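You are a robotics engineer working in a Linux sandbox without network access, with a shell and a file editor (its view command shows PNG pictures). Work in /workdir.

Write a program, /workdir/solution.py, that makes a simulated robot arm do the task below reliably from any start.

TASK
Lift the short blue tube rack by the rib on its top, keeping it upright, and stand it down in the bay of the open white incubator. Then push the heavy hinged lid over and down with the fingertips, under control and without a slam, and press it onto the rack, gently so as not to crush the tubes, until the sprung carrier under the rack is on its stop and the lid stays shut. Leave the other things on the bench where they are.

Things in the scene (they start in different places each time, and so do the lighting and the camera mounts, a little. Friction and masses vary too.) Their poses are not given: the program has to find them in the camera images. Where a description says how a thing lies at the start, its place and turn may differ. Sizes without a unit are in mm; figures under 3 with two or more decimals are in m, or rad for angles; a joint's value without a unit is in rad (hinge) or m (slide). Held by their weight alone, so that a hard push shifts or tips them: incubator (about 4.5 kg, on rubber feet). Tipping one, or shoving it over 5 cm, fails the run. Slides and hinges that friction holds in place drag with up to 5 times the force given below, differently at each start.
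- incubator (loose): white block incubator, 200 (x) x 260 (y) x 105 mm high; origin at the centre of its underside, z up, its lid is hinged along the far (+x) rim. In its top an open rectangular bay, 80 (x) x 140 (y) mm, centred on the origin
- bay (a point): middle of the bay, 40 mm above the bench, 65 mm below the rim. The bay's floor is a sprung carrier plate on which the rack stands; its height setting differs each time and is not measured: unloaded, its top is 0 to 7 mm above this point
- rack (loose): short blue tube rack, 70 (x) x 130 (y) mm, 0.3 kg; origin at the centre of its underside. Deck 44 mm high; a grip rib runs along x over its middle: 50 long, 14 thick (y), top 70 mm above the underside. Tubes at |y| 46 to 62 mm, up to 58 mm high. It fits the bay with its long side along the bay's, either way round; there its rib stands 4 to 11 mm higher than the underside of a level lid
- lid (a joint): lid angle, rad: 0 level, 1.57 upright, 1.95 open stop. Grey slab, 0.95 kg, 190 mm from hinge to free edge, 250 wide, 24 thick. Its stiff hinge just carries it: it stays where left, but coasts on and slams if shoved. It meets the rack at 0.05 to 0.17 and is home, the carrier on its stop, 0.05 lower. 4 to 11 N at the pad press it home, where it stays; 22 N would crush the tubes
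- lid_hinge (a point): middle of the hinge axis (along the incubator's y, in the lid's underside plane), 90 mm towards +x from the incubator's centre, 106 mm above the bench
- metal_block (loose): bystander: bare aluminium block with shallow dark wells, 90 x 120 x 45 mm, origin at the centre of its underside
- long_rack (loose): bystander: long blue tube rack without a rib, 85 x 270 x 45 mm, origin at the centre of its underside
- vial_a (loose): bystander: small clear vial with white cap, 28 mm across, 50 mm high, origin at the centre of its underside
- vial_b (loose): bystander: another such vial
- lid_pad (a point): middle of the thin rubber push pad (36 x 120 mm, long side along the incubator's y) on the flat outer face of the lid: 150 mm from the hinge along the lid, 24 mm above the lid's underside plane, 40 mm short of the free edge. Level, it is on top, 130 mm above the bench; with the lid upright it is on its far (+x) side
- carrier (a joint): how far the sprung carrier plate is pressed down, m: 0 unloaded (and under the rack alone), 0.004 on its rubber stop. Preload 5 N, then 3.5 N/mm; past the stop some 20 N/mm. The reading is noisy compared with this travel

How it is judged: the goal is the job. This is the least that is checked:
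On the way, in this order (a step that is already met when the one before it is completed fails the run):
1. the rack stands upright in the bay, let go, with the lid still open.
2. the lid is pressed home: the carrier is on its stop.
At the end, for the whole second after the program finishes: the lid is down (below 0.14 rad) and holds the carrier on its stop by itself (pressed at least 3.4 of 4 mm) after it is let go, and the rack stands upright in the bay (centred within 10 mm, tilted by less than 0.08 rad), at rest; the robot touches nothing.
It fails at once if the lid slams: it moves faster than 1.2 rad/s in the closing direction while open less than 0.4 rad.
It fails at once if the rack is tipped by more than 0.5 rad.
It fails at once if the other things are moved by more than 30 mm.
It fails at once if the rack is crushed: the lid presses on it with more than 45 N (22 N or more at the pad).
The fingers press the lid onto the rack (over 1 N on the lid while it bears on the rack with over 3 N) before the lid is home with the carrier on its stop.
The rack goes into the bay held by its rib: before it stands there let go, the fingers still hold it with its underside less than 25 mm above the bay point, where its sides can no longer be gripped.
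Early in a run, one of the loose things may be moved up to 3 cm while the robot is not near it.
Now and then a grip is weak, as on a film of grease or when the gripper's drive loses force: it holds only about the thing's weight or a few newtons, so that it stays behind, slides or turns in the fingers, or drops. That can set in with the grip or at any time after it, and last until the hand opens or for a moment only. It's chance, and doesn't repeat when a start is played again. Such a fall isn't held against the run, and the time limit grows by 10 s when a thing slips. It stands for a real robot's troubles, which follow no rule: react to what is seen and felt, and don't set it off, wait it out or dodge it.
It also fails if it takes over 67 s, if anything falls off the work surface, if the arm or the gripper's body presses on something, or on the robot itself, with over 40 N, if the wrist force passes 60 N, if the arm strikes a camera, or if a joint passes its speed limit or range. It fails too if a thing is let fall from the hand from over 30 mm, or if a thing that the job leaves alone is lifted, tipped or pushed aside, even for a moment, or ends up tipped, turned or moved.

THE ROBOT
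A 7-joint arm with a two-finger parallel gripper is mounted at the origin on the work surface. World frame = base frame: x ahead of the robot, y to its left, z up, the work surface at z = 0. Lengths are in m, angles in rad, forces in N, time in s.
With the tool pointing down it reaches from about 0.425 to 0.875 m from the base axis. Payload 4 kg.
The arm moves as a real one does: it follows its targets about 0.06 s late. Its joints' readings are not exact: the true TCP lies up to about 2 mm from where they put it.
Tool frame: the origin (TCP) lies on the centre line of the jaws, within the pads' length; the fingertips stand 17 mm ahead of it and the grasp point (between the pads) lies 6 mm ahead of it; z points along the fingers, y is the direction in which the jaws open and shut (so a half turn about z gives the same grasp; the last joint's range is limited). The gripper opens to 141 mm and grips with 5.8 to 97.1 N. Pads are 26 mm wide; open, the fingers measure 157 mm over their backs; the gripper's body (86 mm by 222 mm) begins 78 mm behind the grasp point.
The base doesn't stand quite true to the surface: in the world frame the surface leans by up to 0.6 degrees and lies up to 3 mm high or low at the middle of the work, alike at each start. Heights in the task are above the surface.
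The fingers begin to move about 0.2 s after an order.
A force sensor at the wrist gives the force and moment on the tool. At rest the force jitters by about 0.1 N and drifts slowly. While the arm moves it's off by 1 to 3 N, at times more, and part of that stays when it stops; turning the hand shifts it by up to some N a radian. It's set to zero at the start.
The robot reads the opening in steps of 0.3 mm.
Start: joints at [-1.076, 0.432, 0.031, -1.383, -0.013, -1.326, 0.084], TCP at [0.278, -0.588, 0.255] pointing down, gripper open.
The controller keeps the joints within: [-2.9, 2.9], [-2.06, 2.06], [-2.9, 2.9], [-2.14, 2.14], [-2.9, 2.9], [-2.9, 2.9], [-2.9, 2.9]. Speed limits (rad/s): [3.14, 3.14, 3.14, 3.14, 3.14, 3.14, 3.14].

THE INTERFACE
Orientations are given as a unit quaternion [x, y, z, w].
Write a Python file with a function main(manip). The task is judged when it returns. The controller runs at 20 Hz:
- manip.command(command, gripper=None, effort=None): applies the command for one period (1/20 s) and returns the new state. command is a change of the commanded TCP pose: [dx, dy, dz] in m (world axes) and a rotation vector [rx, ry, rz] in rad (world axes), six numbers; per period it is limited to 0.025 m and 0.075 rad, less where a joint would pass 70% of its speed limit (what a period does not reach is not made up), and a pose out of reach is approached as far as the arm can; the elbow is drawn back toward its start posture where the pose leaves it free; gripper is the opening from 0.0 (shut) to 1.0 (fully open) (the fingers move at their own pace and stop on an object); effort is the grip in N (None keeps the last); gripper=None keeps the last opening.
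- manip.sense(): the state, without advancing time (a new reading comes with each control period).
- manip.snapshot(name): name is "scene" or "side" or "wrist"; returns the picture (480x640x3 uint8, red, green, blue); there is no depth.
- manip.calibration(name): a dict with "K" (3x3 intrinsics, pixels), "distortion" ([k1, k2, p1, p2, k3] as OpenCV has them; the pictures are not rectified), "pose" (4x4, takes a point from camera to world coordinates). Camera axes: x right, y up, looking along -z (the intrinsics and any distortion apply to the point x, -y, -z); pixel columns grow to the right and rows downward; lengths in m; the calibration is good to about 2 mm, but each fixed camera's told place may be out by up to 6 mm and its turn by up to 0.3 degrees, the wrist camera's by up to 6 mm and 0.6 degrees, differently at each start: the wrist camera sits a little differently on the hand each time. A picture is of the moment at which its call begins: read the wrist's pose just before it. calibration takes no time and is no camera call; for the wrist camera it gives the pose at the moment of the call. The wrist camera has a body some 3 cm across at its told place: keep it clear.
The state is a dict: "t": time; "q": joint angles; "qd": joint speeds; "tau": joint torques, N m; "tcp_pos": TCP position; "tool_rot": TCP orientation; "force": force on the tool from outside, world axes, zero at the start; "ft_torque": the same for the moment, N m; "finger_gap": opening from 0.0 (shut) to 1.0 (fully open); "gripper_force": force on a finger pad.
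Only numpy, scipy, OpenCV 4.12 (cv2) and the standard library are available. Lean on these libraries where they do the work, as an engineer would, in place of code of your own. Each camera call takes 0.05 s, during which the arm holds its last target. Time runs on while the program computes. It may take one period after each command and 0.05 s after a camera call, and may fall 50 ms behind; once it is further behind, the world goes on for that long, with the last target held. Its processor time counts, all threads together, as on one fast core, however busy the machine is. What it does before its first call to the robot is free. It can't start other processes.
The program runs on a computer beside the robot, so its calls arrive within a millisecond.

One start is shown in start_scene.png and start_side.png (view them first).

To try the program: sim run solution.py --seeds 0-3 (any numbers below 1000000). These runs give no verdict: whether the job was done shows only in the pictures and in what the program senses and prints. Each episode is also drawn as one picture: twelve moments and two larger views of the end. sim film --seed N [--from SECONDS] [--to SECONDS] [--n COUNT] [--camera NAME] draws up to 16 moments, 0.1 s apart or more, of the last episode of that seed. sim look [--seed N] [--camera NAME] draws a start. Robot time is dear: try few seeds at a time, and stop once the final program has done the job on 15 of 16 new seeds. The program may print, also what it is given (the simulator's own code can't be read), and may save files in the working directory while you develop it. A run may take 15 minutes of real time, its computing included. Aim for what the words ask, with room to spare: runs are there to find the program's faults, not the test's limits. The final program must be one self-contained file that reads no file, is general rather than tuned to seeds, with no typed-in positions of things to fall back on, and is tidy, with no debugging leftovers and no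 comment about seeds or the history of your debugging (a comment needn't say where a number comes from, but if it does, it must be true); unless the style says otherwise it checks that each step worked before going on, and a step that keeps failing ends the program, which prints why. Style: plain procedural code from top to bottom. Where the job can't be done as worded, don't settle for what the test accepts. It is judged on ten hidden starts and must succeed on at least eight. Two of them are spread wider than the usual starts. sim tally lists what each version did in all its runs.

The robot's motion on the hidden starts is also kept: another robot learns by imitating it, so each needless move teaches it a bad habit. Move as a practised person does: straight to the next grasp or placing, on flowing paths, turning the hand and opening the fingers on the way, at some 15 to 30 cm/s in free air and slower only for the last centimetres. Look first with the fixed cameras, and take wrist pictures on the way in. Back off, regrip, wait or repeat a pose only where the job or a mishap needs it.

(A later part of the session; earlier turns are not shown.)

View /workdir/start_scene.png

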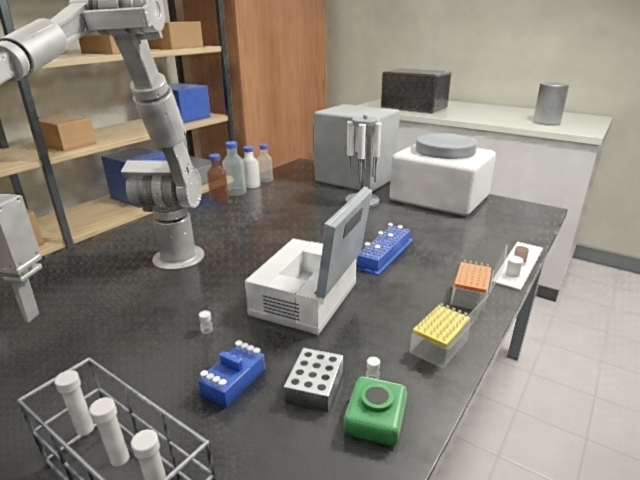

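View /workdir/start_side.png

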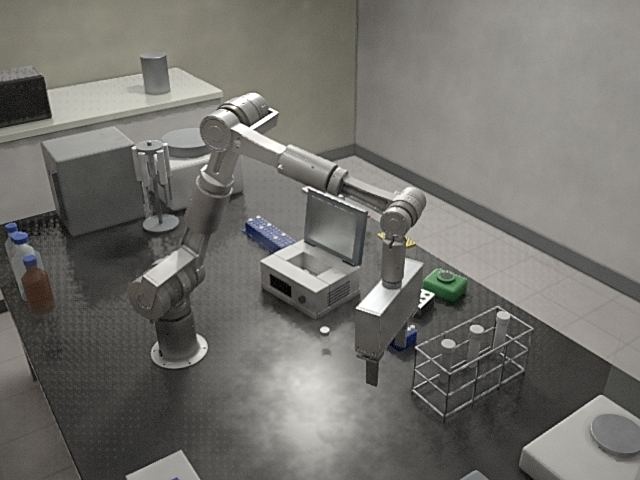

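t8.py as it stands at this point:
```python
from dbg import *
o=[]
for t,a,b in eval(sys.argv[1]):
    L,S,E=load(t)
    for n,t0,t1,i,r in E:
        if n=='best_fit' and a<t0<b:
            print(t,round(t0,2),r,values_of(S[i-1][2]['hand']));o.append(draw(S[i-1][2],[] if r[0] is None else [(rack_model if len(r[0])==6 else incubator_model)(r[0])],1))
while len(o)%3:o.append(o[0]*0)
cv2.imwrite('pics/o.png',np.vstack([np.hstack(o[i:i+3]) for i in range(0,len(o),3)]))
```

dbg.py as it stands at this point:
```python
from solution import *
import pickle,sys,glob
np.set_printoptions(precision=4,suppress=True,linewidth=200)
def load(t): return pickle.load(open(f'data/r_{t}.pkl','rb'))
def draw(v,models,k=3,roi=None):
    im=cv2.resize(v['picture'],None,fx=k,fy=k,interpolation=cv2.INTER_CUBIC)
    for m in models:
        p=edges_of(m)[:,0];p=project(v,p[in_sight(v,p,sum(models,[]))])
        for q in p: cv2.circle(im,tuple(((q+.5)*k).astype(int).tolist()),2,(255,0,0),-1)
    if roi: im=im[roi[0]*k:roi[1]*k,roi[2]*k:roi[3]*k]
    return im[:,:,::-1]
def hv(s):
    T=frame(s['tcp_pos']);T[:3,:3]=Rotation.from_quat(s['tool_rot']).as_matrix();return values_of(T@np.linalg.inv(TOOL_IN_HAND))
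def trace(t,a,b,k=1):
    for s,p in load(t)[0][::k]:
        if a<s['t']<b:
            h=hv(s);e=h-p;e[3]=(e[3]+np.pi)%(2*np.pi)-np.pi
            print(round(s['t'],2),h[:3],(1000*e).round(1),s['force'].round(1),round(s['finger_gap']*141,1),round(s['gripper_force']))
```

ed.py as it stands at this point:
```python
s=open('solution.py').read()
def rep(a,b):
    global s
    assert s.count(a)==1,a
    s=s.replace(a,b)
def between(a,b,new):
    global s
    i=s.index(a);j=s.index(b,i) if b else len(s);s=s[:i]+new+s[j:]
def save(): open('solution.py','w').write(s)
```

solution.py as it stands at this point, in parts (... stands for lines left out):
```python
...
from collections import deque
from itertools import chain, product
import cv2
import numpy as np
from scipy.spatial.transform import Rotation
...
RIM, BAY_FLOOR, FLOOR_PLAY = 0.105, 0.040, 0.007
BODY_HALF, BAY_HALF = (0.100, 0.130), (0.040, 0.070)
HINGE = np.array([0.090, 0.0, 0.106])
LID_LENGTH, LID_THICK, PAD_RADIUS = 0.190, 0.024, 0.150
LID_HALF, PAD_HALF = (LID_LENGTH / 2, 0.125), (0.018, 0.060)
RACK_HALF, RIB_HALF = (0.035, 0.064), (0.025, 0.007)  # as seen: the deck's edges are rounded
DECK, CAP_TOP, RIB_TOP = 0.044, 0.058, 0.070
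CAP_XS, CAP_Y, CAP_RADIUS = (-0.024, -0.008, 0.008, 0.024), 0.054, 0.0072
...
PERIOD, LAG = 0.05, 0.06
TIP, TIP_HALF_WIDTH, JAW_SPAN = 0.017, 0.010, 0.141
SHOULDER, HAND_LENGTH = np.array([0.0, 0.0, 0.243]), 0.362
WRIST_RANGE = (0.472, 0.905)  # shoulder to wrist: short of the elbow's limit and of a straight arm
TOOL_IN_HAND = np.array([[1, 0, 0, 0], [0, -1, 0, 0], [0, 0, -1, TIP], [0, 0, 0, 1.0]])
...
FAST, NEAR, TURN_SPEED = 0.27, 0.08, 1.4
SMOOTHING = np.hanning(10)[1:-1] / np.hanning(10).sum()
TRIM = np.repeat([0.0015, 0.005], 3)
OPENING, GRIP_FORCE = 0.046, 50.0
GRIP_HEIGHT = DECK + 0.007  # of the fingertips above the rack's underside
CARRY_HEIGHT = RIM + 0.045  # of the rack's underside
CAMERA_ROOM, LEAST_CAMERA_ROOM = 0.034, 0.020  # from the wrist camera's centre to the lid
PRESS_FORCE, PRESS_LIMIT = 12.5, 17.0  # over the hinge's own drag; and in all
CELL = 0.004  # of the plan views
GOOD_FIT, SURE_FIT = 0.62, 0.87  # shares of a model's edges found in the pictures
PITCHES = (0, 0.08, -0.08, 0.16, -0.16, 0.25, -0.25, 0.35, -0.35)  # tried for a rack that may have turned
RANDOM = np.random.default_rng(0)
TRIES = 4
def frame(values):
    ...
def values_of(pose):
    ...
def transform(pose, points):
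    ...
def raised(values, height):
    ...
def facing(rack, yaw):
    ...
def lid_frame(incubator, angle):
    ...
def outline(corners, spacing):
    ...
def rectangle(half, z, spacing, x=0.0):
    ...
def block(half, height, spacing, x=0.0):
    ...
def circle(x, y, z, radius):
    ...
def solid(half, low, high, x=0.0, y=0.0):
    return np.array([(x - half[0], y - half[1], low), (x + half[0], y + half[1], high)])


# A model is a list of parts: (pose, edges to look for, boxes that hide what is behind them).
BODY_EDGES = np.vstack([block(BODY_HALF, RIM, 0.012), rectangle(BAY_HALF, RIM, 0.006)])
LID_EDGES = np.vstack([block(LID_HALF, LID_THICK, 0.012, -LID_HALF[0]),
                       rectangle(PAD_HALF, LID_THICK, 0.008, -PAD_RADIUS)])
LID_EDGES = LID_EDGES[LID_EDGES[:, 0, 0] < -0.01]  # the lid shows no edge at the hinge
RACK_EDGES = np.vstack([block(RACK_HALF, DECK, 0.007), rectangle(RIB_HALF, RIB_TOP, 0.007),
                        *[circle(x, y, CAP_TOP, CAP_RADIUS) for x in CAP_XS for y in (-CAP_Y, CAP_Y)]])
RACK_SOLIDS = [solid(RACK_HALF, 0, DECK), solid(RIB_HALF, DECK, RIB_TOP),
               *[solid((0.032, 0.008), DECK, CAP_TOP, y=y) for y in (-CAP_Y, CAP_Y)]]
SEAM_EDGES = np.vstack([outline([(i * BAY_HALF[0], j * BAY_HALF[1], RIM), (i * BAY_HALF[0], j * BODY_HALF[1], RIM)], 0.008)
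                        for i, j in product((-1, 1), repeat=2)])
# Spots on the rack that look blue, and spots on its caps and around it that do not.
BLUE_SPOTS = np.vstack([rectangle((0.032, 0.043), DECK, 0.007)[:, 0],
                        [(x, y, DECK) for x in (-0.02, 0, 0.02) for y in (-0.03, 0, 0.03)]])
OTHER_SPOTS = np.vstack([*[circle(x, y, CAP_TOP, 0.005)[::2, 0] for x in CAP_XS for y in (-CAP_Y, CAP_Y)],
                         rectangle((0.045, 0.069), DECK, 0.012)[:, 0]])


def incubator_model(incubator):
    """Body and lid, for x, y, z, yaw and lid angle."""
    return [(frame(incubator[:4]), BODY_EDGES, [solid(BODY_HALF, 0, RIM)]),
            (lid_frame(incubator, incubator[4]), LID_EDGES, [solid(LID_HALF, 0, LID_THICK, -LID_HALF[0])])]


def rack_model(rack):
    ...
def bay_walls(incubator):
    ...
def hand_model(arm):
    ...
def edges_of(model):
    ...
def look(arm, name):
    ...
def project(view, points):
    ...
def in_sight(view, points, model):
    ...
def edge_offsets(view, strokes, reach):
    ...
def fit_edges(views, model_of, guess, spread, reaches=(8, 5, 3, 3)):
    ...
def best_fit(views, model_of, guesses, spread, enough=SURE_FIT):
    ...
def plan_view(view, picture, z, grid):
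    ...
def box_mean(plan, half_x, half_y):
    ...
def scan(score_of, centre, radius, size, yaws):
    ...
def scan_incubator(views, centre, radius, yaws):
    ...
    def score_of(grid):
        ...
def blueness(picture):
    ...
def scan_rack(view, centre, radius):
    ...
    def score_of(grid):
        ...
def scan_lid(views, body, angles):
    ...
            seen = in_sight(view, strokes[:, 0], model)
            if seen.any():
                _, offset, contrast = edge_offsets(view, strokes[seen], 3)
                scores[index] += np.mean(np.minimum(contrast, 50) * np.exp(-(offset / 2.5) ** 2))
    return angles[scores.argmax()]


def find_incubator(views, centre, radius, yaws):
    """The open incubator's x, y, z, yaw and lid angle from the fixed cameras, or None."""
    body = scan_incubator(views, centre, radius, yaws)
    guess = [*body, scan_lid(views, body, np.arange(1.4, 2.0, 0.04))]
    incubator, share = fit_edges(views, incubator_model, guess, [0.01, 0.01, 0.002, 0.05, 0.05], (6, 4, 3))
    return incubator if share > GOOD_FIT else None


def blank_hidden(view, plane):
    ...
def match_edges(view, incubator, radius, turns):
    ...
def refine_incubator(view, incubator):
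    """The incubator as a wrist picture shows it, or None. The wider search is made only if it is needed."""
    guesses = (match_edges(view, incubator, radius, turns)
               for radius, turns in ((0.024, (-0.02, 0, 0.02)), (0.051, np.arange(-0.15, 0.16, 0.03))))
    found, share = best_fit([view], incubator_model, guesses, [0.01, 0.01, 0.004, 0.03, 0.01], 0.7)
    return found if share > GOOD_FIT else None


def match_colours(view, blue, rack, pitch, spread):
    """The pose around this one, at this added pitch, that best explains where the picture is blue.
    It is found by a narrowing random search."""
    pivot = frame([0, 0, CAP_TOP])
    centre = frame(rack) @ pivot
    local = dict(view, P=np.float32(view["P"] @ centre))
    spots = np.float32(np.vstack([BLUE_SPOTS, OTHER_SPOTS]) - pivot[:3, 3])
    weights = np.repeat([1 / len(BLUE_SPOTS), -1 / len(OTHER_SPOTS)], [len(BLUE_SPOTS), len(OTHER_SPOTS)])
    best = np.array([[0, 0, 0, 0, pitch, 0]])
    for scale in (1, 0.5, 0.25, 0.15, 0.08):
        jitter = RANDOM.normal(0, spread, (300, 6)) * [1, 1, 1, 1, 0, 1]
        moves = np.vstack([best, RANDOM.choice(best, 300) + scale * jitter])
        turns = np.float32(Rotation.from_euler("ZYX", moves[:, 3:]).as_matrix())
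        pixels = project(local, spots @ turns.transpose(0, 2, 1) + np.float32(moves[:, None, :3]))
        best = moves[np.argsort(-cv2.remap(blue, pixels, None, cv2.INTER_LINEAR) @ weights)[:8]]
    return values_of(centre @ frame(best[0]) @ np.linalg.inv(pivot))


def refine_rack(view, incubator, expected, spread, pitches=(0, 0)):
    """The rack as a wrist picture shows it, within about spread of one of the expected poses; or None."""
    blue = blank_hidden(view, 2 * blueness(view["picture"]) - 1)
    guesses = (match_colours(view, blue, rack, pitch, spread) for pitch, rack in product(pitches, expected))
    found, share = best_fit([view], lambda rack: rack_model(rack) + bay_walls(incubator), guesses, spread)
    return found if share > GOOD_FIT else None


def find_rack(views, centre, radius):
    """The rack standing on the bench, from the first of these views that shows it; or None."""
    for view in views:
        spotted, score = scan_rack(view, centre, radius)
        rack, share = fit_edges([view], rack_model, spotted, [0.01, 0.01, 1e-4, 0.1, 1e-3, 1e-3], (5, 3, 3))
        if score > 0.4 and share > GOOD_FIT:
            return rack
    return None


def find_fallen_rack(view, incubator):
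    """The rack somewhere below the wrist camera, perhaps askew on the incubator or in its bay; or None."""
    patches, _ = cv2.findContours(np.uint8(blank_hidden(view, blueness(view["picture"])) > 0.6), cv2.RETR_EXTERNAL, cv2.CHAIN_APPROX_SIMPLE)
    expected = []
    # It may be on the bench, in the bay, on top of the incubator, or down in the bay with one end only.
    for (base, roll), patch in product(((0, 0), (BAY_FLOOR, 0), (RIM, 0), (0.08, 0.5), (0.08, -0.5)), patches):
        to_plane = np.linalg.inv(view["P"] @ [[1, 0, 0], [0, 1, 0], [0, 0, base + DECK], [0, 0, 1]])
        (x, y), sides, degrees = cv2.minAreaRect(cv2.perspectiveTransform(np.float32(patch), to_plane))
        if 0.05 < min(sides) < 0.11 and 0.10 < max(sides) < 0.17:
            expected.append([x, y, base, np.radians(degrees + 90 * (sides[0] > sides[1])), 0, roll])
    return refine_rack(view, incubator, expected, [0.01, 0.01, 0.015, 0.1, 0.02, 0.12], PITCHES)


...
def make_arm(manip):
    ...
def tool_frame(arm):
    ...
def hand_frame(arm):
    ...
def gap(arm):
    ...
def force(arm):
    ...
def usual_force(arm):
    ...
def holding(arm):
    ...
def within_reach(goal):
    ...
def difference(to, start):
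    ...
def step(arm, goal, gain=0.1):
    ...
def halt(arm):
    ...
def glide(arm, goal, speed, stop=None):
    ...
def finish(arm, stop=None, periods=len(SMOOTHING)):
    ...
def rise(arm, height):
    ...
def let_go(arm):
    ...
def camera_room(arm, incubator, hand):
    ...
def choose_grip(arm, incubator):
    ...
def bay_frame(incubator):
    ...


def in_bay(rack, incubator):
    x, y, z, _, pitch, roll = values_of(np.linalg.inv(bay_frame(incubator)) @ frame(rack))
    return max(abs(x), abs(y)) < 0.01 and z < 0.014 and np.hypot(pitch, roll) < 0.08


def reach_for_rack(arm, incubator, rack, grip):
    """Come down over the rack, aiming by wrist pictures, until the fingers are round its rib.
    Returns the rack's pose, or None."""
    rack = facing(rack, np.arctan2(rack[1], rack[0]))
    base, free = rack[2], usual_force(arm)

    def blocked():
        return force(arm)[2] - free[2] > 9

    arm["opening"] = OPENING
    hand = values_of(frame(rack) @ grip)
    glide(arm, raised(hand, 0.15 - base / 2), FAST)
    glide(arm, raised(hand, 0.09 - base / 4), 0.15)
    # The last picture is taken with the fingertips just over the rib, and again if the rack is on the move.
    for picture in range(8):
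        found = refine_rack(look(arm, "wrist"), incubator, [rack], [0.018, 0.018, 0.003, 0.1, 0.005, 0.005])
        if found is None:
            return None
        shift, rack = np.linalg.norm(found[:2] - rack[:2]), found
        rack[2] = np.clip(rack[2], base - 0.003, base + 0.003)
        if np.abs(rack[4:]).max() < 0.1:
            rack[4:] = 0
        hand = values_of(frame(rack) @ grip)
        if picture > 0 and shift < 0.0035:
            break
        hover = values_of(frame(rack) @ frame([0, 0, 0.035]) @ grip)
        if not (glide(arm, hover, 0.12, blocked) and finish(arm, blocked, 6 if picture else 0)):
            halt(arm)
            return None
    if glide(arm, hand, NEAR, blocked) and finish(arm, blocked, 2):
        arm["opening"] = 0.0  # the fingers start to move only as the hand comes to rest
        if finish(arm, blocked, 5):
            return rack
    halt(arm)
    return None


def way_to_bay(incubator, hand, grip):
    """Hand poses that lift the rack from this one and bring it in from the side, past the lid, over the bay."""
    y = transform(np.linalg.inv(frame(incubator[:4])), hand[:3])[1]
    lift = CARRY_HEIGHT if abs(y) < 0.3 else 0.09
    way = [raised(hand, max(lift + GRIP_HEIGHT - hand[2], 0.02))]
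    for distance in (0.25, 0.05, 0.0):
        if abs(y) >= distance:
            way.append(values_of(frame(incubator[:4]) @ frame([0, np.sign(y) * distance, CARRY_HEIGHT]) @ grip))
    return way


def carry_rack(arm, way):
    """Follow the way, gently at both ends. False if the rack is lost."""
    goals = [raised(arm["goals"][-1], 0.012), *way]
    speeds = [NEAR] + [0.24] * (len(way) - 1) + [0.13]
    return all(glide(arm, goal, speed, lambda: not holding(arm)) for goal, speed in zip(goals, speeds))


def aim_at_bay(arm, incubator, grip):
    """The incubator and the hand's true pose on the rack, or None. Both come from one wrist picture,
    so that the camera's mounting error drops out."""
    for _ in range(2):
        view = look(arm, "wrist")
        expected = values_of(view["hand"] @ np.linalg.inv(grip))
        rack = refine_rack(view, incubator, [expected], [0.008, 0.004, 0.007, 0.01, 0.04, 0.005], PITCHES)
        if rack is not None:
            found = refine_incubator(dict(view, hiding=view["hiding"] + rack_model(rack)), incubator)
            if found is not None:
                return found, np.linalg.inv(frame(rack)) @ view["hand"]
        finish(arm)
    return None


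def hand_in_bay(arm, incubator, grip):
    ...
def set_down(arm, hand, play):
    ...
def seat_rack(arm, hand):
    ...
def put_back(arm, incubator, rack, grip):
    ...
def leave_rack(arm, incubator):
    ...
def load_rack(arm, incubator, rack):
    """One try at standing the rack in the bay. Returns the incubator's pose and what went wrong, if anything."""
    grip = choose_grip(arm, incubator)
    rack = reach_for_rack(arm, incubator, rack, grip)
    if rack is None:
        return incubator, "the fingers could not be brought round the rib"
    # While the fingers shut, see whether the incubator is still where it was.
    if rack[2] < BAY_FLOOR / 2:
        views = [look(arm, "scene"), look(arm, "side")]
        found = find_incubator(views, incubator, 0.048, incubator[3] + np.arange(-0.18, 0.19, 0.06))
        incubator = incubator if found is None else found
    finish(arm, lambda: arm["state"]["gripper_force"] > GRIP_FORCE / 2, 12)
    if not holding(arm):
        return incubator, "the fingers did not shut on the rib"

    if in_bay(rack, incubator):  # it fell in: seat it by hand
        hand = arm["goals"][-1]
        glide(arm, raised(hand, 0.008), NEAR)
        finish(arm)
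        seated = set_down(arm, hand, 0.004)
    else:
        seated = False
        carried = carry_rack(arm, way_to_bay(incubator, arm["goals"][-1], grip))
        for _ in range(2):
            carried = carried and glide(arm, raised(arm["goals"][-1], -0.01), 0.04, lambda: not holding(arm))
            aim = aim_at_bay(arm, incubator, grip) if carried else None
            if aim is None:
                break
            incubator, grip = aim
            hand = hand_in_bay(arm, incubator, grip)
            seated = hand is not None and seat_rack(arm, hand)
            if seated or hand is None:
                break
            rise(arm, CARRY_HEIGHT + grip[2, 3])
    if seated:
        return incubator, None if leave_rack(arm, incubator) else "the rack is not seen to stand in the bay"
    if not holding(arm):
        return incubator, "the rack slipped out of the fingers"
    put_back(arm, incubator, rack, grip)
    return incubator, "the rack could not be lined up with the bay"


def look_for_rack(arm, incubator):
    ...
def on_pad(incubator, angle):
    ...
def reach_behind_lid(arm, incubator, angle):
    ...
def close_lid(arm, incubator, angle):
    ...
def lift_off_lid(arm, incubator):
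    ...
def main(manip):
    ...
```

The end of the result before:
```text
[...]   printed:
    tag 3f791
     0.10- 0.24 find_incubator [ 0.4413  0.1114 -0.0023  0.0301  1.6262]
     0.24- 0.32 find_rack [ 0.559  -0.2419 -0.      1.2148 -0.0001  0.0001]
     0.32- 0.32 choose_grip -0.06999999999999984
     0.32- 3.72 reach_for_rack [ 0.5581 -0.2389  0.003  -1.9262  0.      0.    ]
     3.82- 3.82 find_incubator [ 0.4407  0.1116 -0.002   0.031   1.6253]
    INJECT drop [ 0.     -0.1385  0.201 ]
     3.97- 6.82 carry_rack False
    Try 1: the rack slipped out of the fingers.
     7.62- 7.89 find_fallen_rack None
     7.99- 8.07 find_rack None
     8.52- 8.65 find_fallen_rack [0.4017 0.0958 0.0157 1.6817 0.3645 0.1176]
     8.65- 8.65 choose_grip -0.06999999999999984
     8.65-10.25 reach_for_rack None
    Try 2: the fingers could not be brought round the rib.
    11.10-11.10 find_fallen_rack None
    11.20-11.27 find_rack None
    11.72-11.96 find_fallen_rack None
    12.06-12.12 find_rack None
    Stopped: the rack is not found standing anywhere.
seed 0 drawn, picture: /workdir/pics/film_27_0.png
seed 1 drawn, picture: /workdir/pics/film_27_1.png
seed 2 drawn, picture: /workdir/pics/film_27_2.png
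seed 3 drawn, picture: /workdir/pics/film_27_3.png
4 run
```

```bash
cd /workdir; python3 t8.py "[('144fa',0,8),('3f791',7,13)]"; python3 -c "
from dbg import *
trace('144fa',4.4,5.3);print();trace('144fa',7.2,7.8);print();trace('3f791',9.4,10.5)"; sim film --seed 1 --from 7.2 --to 7.7 --n 4 --camera scene
```

View /workdir/pics/o.png

View /workdir/pics/film_27_3.png

```text
144fa 1.88 (array([ 0.4563, -0.3925,  0.0019,  0.3769,  0.    ,  0.    ]), np.float64(0.9585798816568047)) [ 0.4646 -0.3931  0.1829  0.3773  0.1975 -0.0023]
144fa 2.38 (array([ 0.4677, -0.3891, -0.0014,  0.3999,  0.0048, -0.0067]), np.float64(0.39375)) [ 0.4591 -0.3947  0.1196  0.3727  0.1999  0.0015]
144fa 3.33 (array([ 0.4557, -0.3924,  0.0012,  0.3717,  0.0203,  0.0098]), np.float64(0.9473684210526315)) [ 0.4525 -0.3959  0.2001  0.3628  0.0047  0.0015]
144fa 3.83 (array([ 0.4474, -0.4113,  0.0019,  0.3712,  0.    ,  0.    ]), np.float64(0.9459459459459459)) [ 0.4582 -0.3951  0.1789  0.368  -0.0035  0.0028]
144fa 4.38 (array([ 0.448 , -0.4118,  0.0022,  0.3721,  0.    ,  0.    ]), np.float64(0.92)) [ 0.4536 -0.4012  0.113   0.3753 -0.0101  0.0045]
144fa 5.97 (array([ 0.4461, -0.4114,  0.0017,  0.3725,  0.0345,  0.0119]), np.float64(0.9074074074074074)) [ 0.4502 -0.4098  0.1979  0.3751 -0.0024  0.0002]
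144fa 6.47 (array([ 0.4463, -0.4113,  0.0018,  0.3746,  0.    ,  0.    ]), np.float64(0.9096385542168675)) [ 0.4479 -0.4163  0.181   0.365   0.0105  0.0035]
144fa 6.97 (array([ 0.4477, -0.4119,  0.0022,  0.3731,  0.    ,  0.    ]), np.float64(0.9117647058823529)) [ 0.4489 -0.411   0.1165  0.3764 -0.0021  0.0043]
3f791 7.62 (array([0.4024, 0.1274, 0.0283, 1.6655, 0.2575, 0.1057]), np.float64(0.5929203539823009)) [ 0.4439  0.0801  0.2595  0.0296 -0.0068 -0.0002]
3f791 8.52 (array([0.4017, 0.0958, 0.0157, 1.6817, 0.3645, 0.1176]), np.float64(0.6785714285714286)) [ 0.4425  0.0793  0.2595  0.0287 -0.0008  0.0003]
3f791 10.25 (array([0.4432, 0.0588, 0.0292, 1.6066, 0.3747, 0.0764]), np.float64(0.5)) [0.4053 0.1188 0.1861 1.673  0.2923 0.1141]
3f791 11.1 (None, -1.0) [0.4047 0.1101 0.1986 1.6585 0.0043 0.0063]
3f791 11.72 (array([ 0.4408,  0.0646,  0.0612,  0.0832,  0.0183, -0.5602]), np.float64(0.594059405940594)) [0.4035 0.1153 0.1991 1.6737 0.0001 0.0001]
4.42 [ 0.4488 -0.4053  0.1062] [-1.   1.3  4.7 -2.6  4.3  4.4] [0.3 0.7 1.9] 46.0 0
4.47 [ 0.4472 -0.4082  0.1028] [-1.8 -0.   6.6 -4.7  4.4  3.1] [0.3 1.  1.8] 46.0 0
4.53 [ 0.4465 -0.4111  0.0974] [-1.7 -1.5  6.1 -6.3  2.7  0.4] [1.  0.6 0. ] 46.0 0
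4.58 [ 0.4463 -0.4124  0.0923] [-1.5 -1.8  5.7 -5.7  1.6 -0.6] [0.6 0.3 0.8] 46.0 0
4.62 [ 0.4464 -0.4125  0.0875] [-1.2 -1.4  5.1 -4.6  0.7  0. ] [ 1.3  1.2 -0.1] 46.0 0
4.67 [ 0.4464 -0.4128  0.083 ] [-1.2 -1.4  4.7 -4.1  0.2  0.3] [ 0.5  0.4 -0.5] 46.0 0
4.72 [ 0.4463 -0.4131  0.079 ] [-1.4 -1.6  4.6 -3.7  0.3  0.2] [0.3 0.6 0.4] 46.0 0
4.78 [ 0.4466 -0.4128  0.0751] [-1.1 -1.3  4.6 -2.9  0.2  0.3] [0.2 0.8 0.4] 46.0 0
4.83 [ 0.4471 -0.4124  0.0713] [-0.6 -0.8  4.6 -1.8  0.   0.4] [ 0.4  1.5 -0.3] 46.0 0
4.88 [ 0.4476 -0.412   0.0675] [-0.2 -0.3  4.5 -0.8 -0.1  0.3] [0.6 1.3 0.4] 46.0 0
4.92 [ 0.448  -0.4116  0.0637] [ 0.1  0.   4.2 -0.1 -0.1  0.3] [ 0.1  1.3 -0.5] 46.0 0
4.97 [ 0.4481 -0.4117  0.0615] [ 0.2 -0.   4.8  0.1  1.8 -0.4] [-2.   4.3 13.5] 46.0 0
5.03 [ 0.4485 -0.4127  0.0609] [ 0.6 -1.   4.2  0.9  5.  -4.5] [-4.6  5.4 19.2] 46.0 0
5.08 [ 0.4487 -0.413   0.0608] [ 0.7 -1.3  3.6  1.4  5.4 -6. ] [-4.   6.2 17. ] 46.0 0
5.12 [ 0.4486 -0.4129  0.0608] [ 0.7 -1.2  2.   2.2  4.7 -5.9] [-2.7  5.2 16.7] 46.0 0
5.17 [ 0.4487 -0.413   0.0608] [ 0.8 -1.2 -2.   2.2  4.1 -6.3] [-3.   3.7 13.9] 42.9 0
5.22 [ 0.4485 -0.412   0.0614] [ 0.6 -0.3 -8.5  4.5  2.5 -2.9] [-0.1 -1.6  1. ] 44.9 0
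5.28 [ 0.446  -0.4091  0.0648] [ -1.9   2.6 -15.2   2.5   1.5   7.7] [-0.1 -0.2 -3.7] 45.7 0

7.22 [ 0.4468 -0.4115  0.0878] [ 0.2 -0.1  5.5 -0.3  0.6  0.3] [ 0.1  0.7 -1.1] 46.0 0
7.28 [ 0.4458 -0.4115  0.0831] [-0.9 -0.1  4.9 -1.5  0.9  1.9] [ 0.4  0.3 -0.7] 46.0 0
7.33 [ 0.4448 -0.4115  0.0789] [-2.   0.1  4.6 -2.   1.9  3.6] [-0.3  0.3  0.1] 46.0 0
7.38 [ 0.4448 -0.4115  0.0749] [-2.2  0.1  4.5 -2.4  1.5  3.9] [-0.4  1.3  0. ] 46.0 0
7.42 [ 0.4453 -0.4121  0.0712] [-1.9 -0.4  4.5 -2.7  0.8  2.6] [-0.1  0.8  0.1] 46.0 0
7.47 [ 0.4457 -0.4124  0.0674] [-1.6 -0.6  4.5 -2.6  0.4  1.8] [0.3 1.  1.1] 46.0 0
7.53 [ 0.4461 -0.4124  0.0637] [-1.3 -0.6  4.2 -2.3  0.1  1.3] [-0.2  0.8 -0.4] 46.0 0
7.58 [ 0.4471 -0.4129  0.0614] [-0.5 -1.1  4.7 -5.2  0.1 -1.4] [-2.1  6.  14.8] 46.0 0
7.62 [ 0.448  -0.414   0.0608] [ 0.4 -2.2  4.1 -3.9  2.7 -5.9] [-6.1  6.4 20.7] 46.0 0
7.67 [ 0.4481 -0.4144  0.0606] [ 0.5 -2.6  3.5 -3.   3.6 -8.1] [-4.6  2.5 14.9] 46.0 0
7.72 [ 0.4481 -0.4144  0.0607] [ 0.5 -2.5  1.9 -2.3  3.  -7.6] [-3.1  6.  15.8] 46.0 0
7.78 [ 0.448  -0.4144  0.0607] [ 0.5 -2.5 -2.1 -1.7  2.8 -7.2] [-2.9  3.9 14.6] 42.9 0

9.45 [0.4253 0.0921 0.2339] [  2.4  -6.    2.4 -83.9 -15.5  -4.3] [-1.1 -1.   0.4] 46.0 0
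9.5 [0.4244 0.0939 0.232 ] [  2.9  -5.6   2.9 -83.5 -16.5  -5.1] [ 0.2 -1.5  0.8] 46.0 0
9.55 [0.4238 0.0959 0.2305] [  3.9  -5.    3.6 -83.6 -18.2  -6.4] [-0.5 -1.   0.7] 46.0 0
9.6 [0.4231 0.0978 0.2287] [  4.7  -4.5   4.1 -83.6 -19.6  -8. ] [-0.1 -0.7  1.1] 46.0 0
9.65 [0.4217 0.0996 0.2265] [  4.7  -4.1   4.2 -83.5 -19.5  -8.3] [-0.6 -0.6  0.1] 46.0 0
9.7 [0.42   0.1014 0.2241] [  4.6  -3.8   4.1 -83.4 -19.1  -8.3] [-0.5 -0.8 -0. ] 46.0 0
9.75 [0.4184 0.1031 0.2216] [  4.4  -3.5   3.9 -83.1 -18.5  -8.2] [1.  0.  0.5] 46.0 0
9.8 [0.4163 0.1048 0.2192] [  3.9  -3.2   3.8 -82.4 -17.2  -7.2] [-0.5  0.1  0.4] 46.0 0
9.85 [0.414  0.1065 0.2169] [  3.   -3.    3.8 -81.4 -15.5  -5.6] [ 0.1 -1.3  0.6] 46.0 0
9.9 [0.4123 0.1084 0.2146] [  2.9  -2.4   3.9 -87.2 -14.   -7.6] [ 0.1 -0.9  1.6] 46.0 0
9.95 [0.4106 0.1105 0.212 ] [  2.4  -1.5   4.2 -76.1 -13.6  -5.9] [-0.3 -0.9  0.5] 46.0 0
10.0 [0.4089 0.1131 0.2088] [  1.8   0.1   5.  -59.3 -12.2  -4.3] [-0.5 -0.7 -0.8] 46.0 0
10.05 [0.4071 0.1163 0.205 ] [  0.8   2.5   6.3 -38.9  -9.6  -3.2] [-0.3  0.5  0.4] 46.0 0
10.1 [0.406  0.1182 0.1998] [  0.1   4.    7.5 -22.7  -8.2  -2.4] [-0.7  1.2  0.6] 46.0 0
10.15 [0.4057 0.1183 0.1935] [-0.   3.9  8.5 -9.3 -4.1 -1.8] [-0.9 -0.   0.1] 46.0 0
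10.2 [0.4053 0.1188 0.1861] [-0.4  4.4  8.9 -0.1 -2.7 -0.6] [-1.2  0.5  0.6] 46.0 0
10.3 [0.4048 0.1177 0.1763] [-0.9  3.3  7.   2.8 -0.2  1.3] [-2.4 -0.6  6.8] 46.0 2
10.35 [0.406  0.1178 0.1717] [ 0.3  3.4  9.2  1.2  1.7 -2.5] [-3.5  6.6 22.3] 46.0 13
10.4 [0.4081 0.1171 0.1699] [ 2.4  2.7 11.9 -1.5  9.1 -7.9] [-9.3  8.3 45.1] 46.0 24
10.45 [0.4119 0.1187 0.1689] [  6.2   4.3  12.1  -2.1   9.7 -14.8] [-5.6  9.2 53.9] 46.0 27
picture: /workdir/pics/part_1_1.png
```

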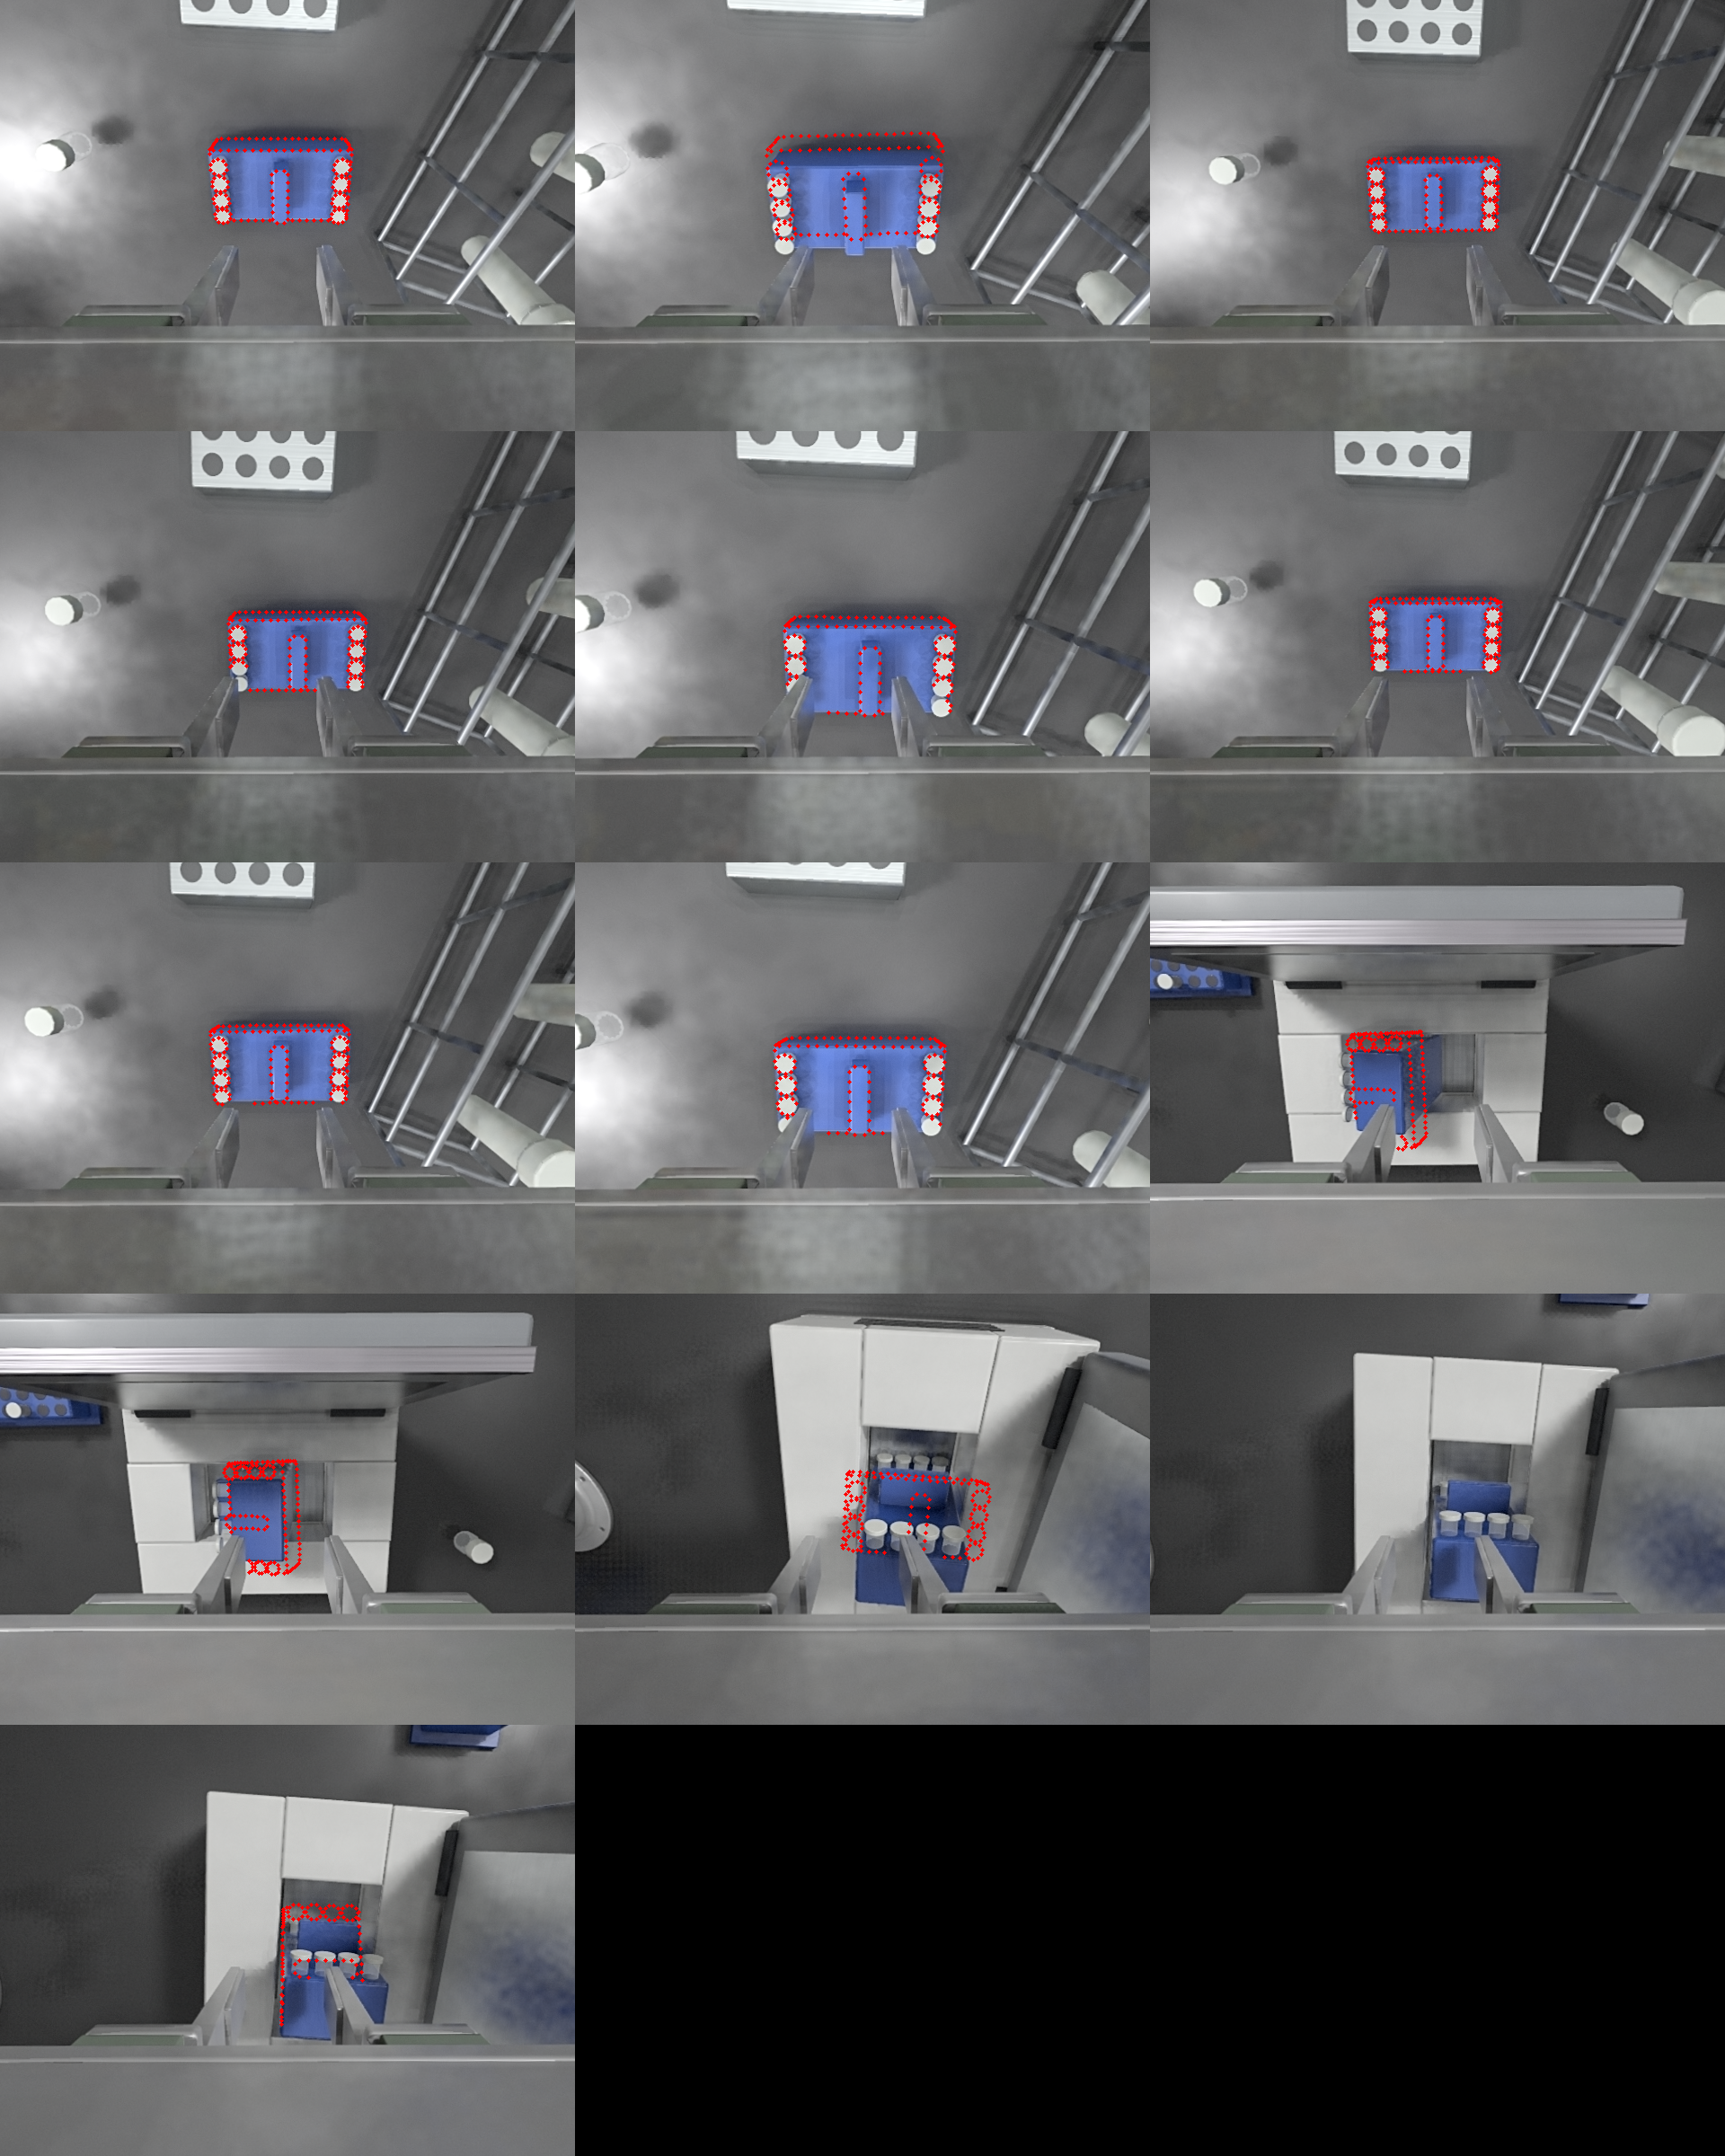

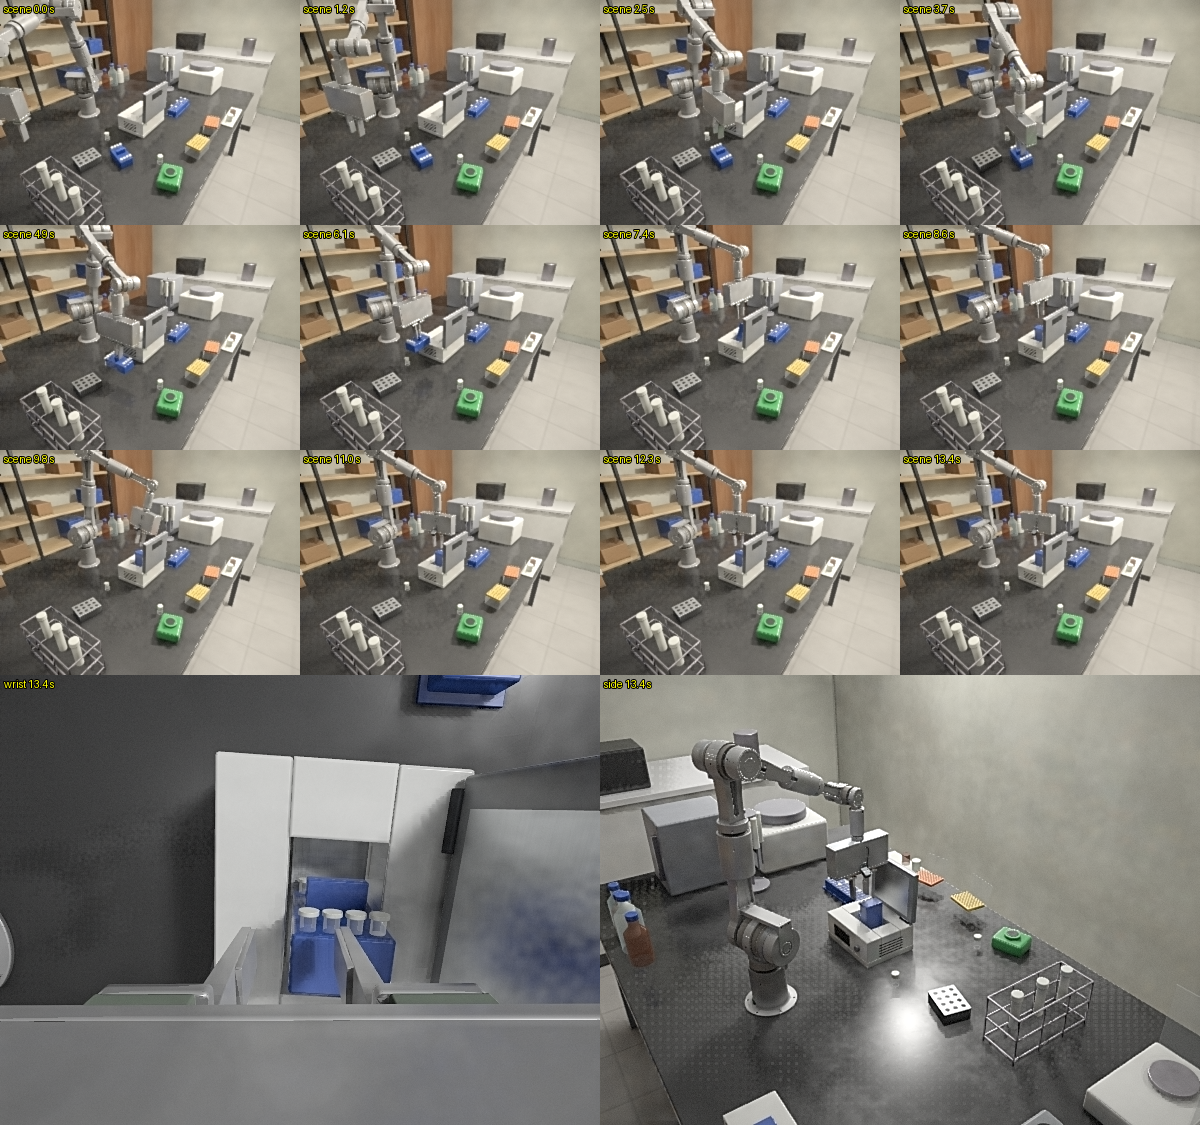

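```bash
cd /workdir; python3 - <<'E'
from ed import *
between("# Spots on the rack","def incubator_model",'''# Spots on the rack's deck look blue; those on its caps and in a ring around it do not.
DECK_SPOTS = np.vstack([rectangle((0.032, 0.043), DECK, 0.007)[:, 0],
                        [(x, y, DECK) for x in (-0.02, 0, 0.02) for y in (-0.03, 0, 0.03)]])
CAP_SPOTS = np.vstack([circle(x, y, CAP_TOP, 0.005)[::2, 0] for x in CAP_XS for y in (-CAP_Y, CAP_Y)])
RING_SPOTS = np.vstack([rectangle((0.039, 0.069), z, 0.012)[:, 0] for z in (0, DECK)])


''')
between("def match_colours","def find_rack",'''def match_colours(view, blue, rack, pitch, spread):
    """The pose around this one, at this added pitch, that best explains where the picture is blue.
    It is found by a narrowing random search."""
    to_caps = frame([0, 0, CAP_TOP])
    start = frame(rack) @ to_caps @ frame([0, 0, 0, 0, pitch]) @ np.linalg.inv(to_caps)
    beyond_ring = 2 * transform(start, RING_SPOTS) - view["eye"]
    ring = RING_SPOTS[in_sight(dict(view, hiding=[]), beyond_ring, [(start, None, RACK_SOLIDS)])]
    spots = np.float32(np.vstack([DECK_SPOTS, CAP_SPOTS, ring]) - to_caps[:3, 3])
    others = len(spots) - len(DECK_SPOTS)
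    weights = np.repeat([1 / len(DECK_SPOTS), -1 / others], [len(DECK_SPOTS), others])
    local = dict(view, P=np.float32(view["P"] @ start @ to_caps))
    best = np.zeros((1, 6))
    for scale in (1, 0.5, 0.25, 0.15, 0.08):
        jitter = RANDOM.normal(0, spread, (300, 6)) * [1, 1, 1, 1, 0, 1]
        moves = np.vstack([best, RANDOM.choice(best, 300) + scale * jitter])
        turns = np.float32(Rotation.from_euler("ZYX", moves[:, 3:]).as_matrix())
        pixels = project(local, spots @ turns.transpose(0, 2, 1) + np.float32(moves[:, None, :3]))
        best = moves[np.argsort(-cv2.remap(blue, pixels, None, cv2.INTER_LINEAR) @ weights)[:8]]
    return values_of(start @ to_caps @ frame(best[0]) @ np.linalg.inv(to_caps))


def refine_rack(view, incubator, expected, spread, pitches=(0, 0, 0), least=GOOD_FIT):
    """The rack as a wrist picture shows it, within about spread of one of the expected poses; or None."""
    blue = blank_hidden(view, 2 * blueness(view["picture"]) - 1)
    guesses = (match_colours(view, blue, rack, pitch, spread) for pitch, rack in product(pitches, expected))
    found, share = best_fit([view], lambda rack: rack_model(rack) + bay_walls(incubator), guesses, spread)
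    return found if share > least else None


''')
rep("0.02, 0.12], PITCHES)","0.02, 0.12], PITCHES, least=0.76)")
between("def reach_for_rack","def way_to_bay",'''def reach_for_rack(arm, incubator, rack, grip):
    """Come down over the rack, aiming by wrist pictures, until the fingers are round its rib.
    Returns the rack's pose, or None."""
    rack = facing(rack, np.arctan2(rack[1], rack[0]))
    base, free = rack[2], usual_force(arm)

    def blocked():
        touching = force(arm)[2] - free[2] > 9
        if touching:
            halt(arm)
        return touching

    arm["opening"] = OPENING
    hand = values_of(frame(rack) @ grip)
    if not (glide(arm, raised(hand, 0.15 - base / 2), FAST, blocked)
            and glide(arm, raised(hand, 0.09 - base / 4), 0.15, blocked)):
        return None
    # The last picture is taken with the fingertips just over the rib, and again if the rack is on the move.
    for picture in range(8):
        found = refine_rack(look(arm, "wrist"), incubator, [rack], [0.018, 0.018, 0.003, 0.1, 0.005, 0.005])
        if found is None:
            halt(arm)
            return None
        shift, rack = np.linalg.norm(found[:2] - rack[:2]), found
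        rack[2] = np.clip(rack[2], base - 0.003, base + 0.003)
        if np.abs(rack[4:]).max() < 0.1:
            rack[4:] = 0
        if picture > 0 and shift < 0.0035:
            break
        hover = values_of(frame(rack) @ frame([0, 0, 0.035]) @ grip)
        if not (glide(arm, hover, 0.12, blocked) and finish(arm, blocked, 6 if picture else 0)):
            return None
    if glide(arm, values_of(frame(rack) @ grip), NEAR, blocked) and finish(arm, blocked, 2):
        arm["opening"] = 0.0  # the fingers start to move only as the hand comes to rest
        if finish(arm, blocked, 5):
            return rack
    # Something beside the rack is in the gripper's way. Ease off it, and grip there if enough of the rib is reached.
    hand = hand_frame(arm)
    if transform(np.linalg.inv(frame(rack)), hand[:3, 3])[2] > RIB_TOP - 0.007:
        return None
    arm["opening"] = 0.0
    glide(arm, raised(values_of(hand), 0.001), NEAR)
    finish(arm, periods=6)
    return rack


''')
save()
E
cat > t10.py <<'E'
from dbg import *
import time
rng=np.random.default_rng(1)
for t in sys.argv[1:]:
    L,S,E=load(t);inc=[x[4] for x in E if x[0]=='find_incubator'][-1]
    R=[(t0,S[i-1][2],r) for n,t0,t1,i,r in E if n=='best_fit' and r[0] is not None and len(r[0])==6]
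    aims=[x for x in E if x[0]=='aim_at_bay']
    for k,(ts,v,(r,q)) in enumerate(R):
        held=any(a[1]<=ts<=a[2] for a in aims);sp=[.008,.004,.007,.01,.04,.005] if held else [.018,.018,.003,.1,.005,.005]
        if q<.7:
            if t=='144fa': r=R[0][2][0]
            else: continue
        er=[];t0=time.time()
        for j in range(12):
            g=values_of(frame(r)@frame([0,0,.058])@frame(rng.uniform(-1.6,1.6,6)*sp*[1,1,1,1,4.5 if held else 1,1])@frame([0,0,-.058]))
            f=refine_rack(v,inc,[g],sp,PITCHES if held else (0,0,0));er.append(np.full(6,9) if f is None else values_of(np.linalg.inv(frame(r))@frame(f)))
        er=abs(np.array(er));print(t,round(ts,1),held,round(q,2),'bad',(er[:,:3].max(1)>.004).sum(),er.max(0),round((time.time()-t0)/12,3))
    if aims:
        a=aims[-1][4][0];va,ra=[(v,r[0]) for ts,v,r in R if aims[-1][1]<=ts<=aims[-1][2]][-1];vl,rl=R[-1][1],R[-1][2][0]
        body=lambda x:incubator_model(x)[:1]
        bs=lambda x:[(frame(x[:4]),np.vstack([BODY_EDGES,SEAM_EDGES]),[solid(BODY_HALF,0,RIM)]),(lid_frame(x,x[4]),np.zeros((0,2,3)),incubator_model(x)[1][2])]
        bo=lambda x:[body(x)[0],bs(x)[1]]
        tr=fit_edges([vl],bo,a,[.01,.01,.004,.03,.001]);print('  truth',tr,'rack in bay',values_of(np.linalg.inv(frame(tr[0][:4]))@frame(rl)))
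        for n,m in(('full',incubator_model),('body',bo),('seam',bs)):
            f=fit_edges([dict(va,hiding=va['hiding']+rack_model(ra))],m,a,[.01,.01,.004,.03,.01]);print('  ',n,(f[0]-tr[0])*1e3,f[1])
E
OMP_NUM_THREADS=1 python3 t10.py 83c83 144fa db540 3f791
```

```text
83c83 1.6 False 0.84 bad 0 [0.0002 0.0008 0.0004 0.0014 0.0066 0.012 ] 0.05
83c83 2.1 False 0.83 bad 0 [0.0001 0.0005 0.0008 0.001  0.0113 0.0096] 0.049
83c83 6.2 True 0.87 bad 0 [0.0035 0.0005 0.0005 0.0018 0.0664 0.0106] 0.029
83c83 8.9 False 0.91 bad 0 [0.0004 0.0006 0.0004 0.0025 0.0086 0.0114] 0.021
  truth (array([ 0.5285, -0.021 ,  0.0021, -0.1899,  1.8226]), np.float64(0.8333333333333334)) rack in bay [ 0.0013  0.0026  0.0467 -0.0081 -0.0095  0.0312]
   full [ 0.3904  1.5065  0.6033 -3.7928  2.3122] 0.8441558441558441
   body [0.3377 1.4766 0.8365 1.8654 0.    ] 0.7666666666666667
   seam [0.474  1.4223 1.1445 3.1485 0.    ] 0.6896551724137931
144fa 1.9 False 0.96 bad 0 [0.0004 0.0008 0.0005 0.0053 0.011  0.0148] 0.021
144fa 2.4 False 0.39 bad 0 [0.0003 0.0007 0.0009 0.0068 0.0111 0.0129] 0.021
144fa 3.3 False 0.95 bad 0 [0.0002 0.0006 0.0005 0.0019 0.0058 0.0143] 0.022
144fa 3.8 False 0.95 bad 1 [9. 9. 9. 9. 9. 9.] 0.025
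144fa 4.4 False 0.92 bad 1 [9. 9. 9. 9. 9. 9.] 0.029
144fa 6.0 False 0.91 bad 0 [0.0002 0.0007 0.001  0.0018 0.0049 0.0149] 0.025
144fa 6.5 False 0.91 bad 0 [0.0015 0.0007 0.0007 0.0022 0.0111 0.0144] 0.024
144fa 7.0 False 0.91 bad 1 [9. 9. 9. 9. 9. 9.] 0.027
144fa 8.6 False 0.91 bad 0 [0.0003 0.0004 0.0011 0.0012 0.0068 0.009 ] 0.023
144fa 9.1 False 0.93 bad 0 [0.0012 0.0007 0.0006 0.001  0.0115 0.0066] 0.023
144fa 9.6 False 0.98 bad 2 [9. 9. 9. 9. 9. 9.] 0.039
144fa 11.2 False 0.94 bad 0 [0.0002 0.0008 0.001  0.0025 0.0049 0.0184] 0.026
db540 2.3 False 0.94 bad 0 [0.0002 0.0008 0.0006 0.0025 0.0066 0.0112] 0.022
db540 2.8 False 0.88 bad 0 [0.0001 0.0005 0.0004 0.0043 0.0057 0.0109] 0.028
db540 5.4 False 0.9 bad 0 [0.0002 0.0007 0.0017 0.0014 0.0053 0.0111] 0.023
db540 6.1 False 0.93 bad 0 [0.0003 0.0027 0.0008 0.0099 0.0074 0.0141] 0.023
db540 6.6 False 0.94 bad 0 [0.001  0.0005 0.0003 0.0131 0.0076 0.0113] 0.029
db540 10.1 True 0.9 bad 0 [0.     0.0003 0.     0.0022 0.0011 0.0069] 0.077
db540 12.7 False 0.76 bad 0 [0.0005 0.0008 0.0001 0.0045 0.0092 0.0158] 0.05
  truth (array([ 0.551 ,  0.033 ,  0.0012, -0.1687,  1.7673]), np.float64(0.8676470588235294)) rack in bay [ 0.0012 -0.0004  0.0448  0.0052 -0.0038 -0.0143]
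   full [-0.2148  0.3199 -0.7298  1.594   2.3147] 0.8
   body [-0.3693  0.3559 -0.6765  1.715   0.    ] 0.7547169811320755
   seam [-0.2497  0.3626 -0.7662 -2.4674  0.    ] 0.8333333333333334
3f791 2.4 False 0.73 bad 0 [0.0006 0.0005 0.0009 0.002  0.0058 0.0112] 0.051
3f791 2.9 False 0.87 bad 0 [0.0004 0.0008 0.0004 0.0031 0.0086 0.0142] 0.053
```

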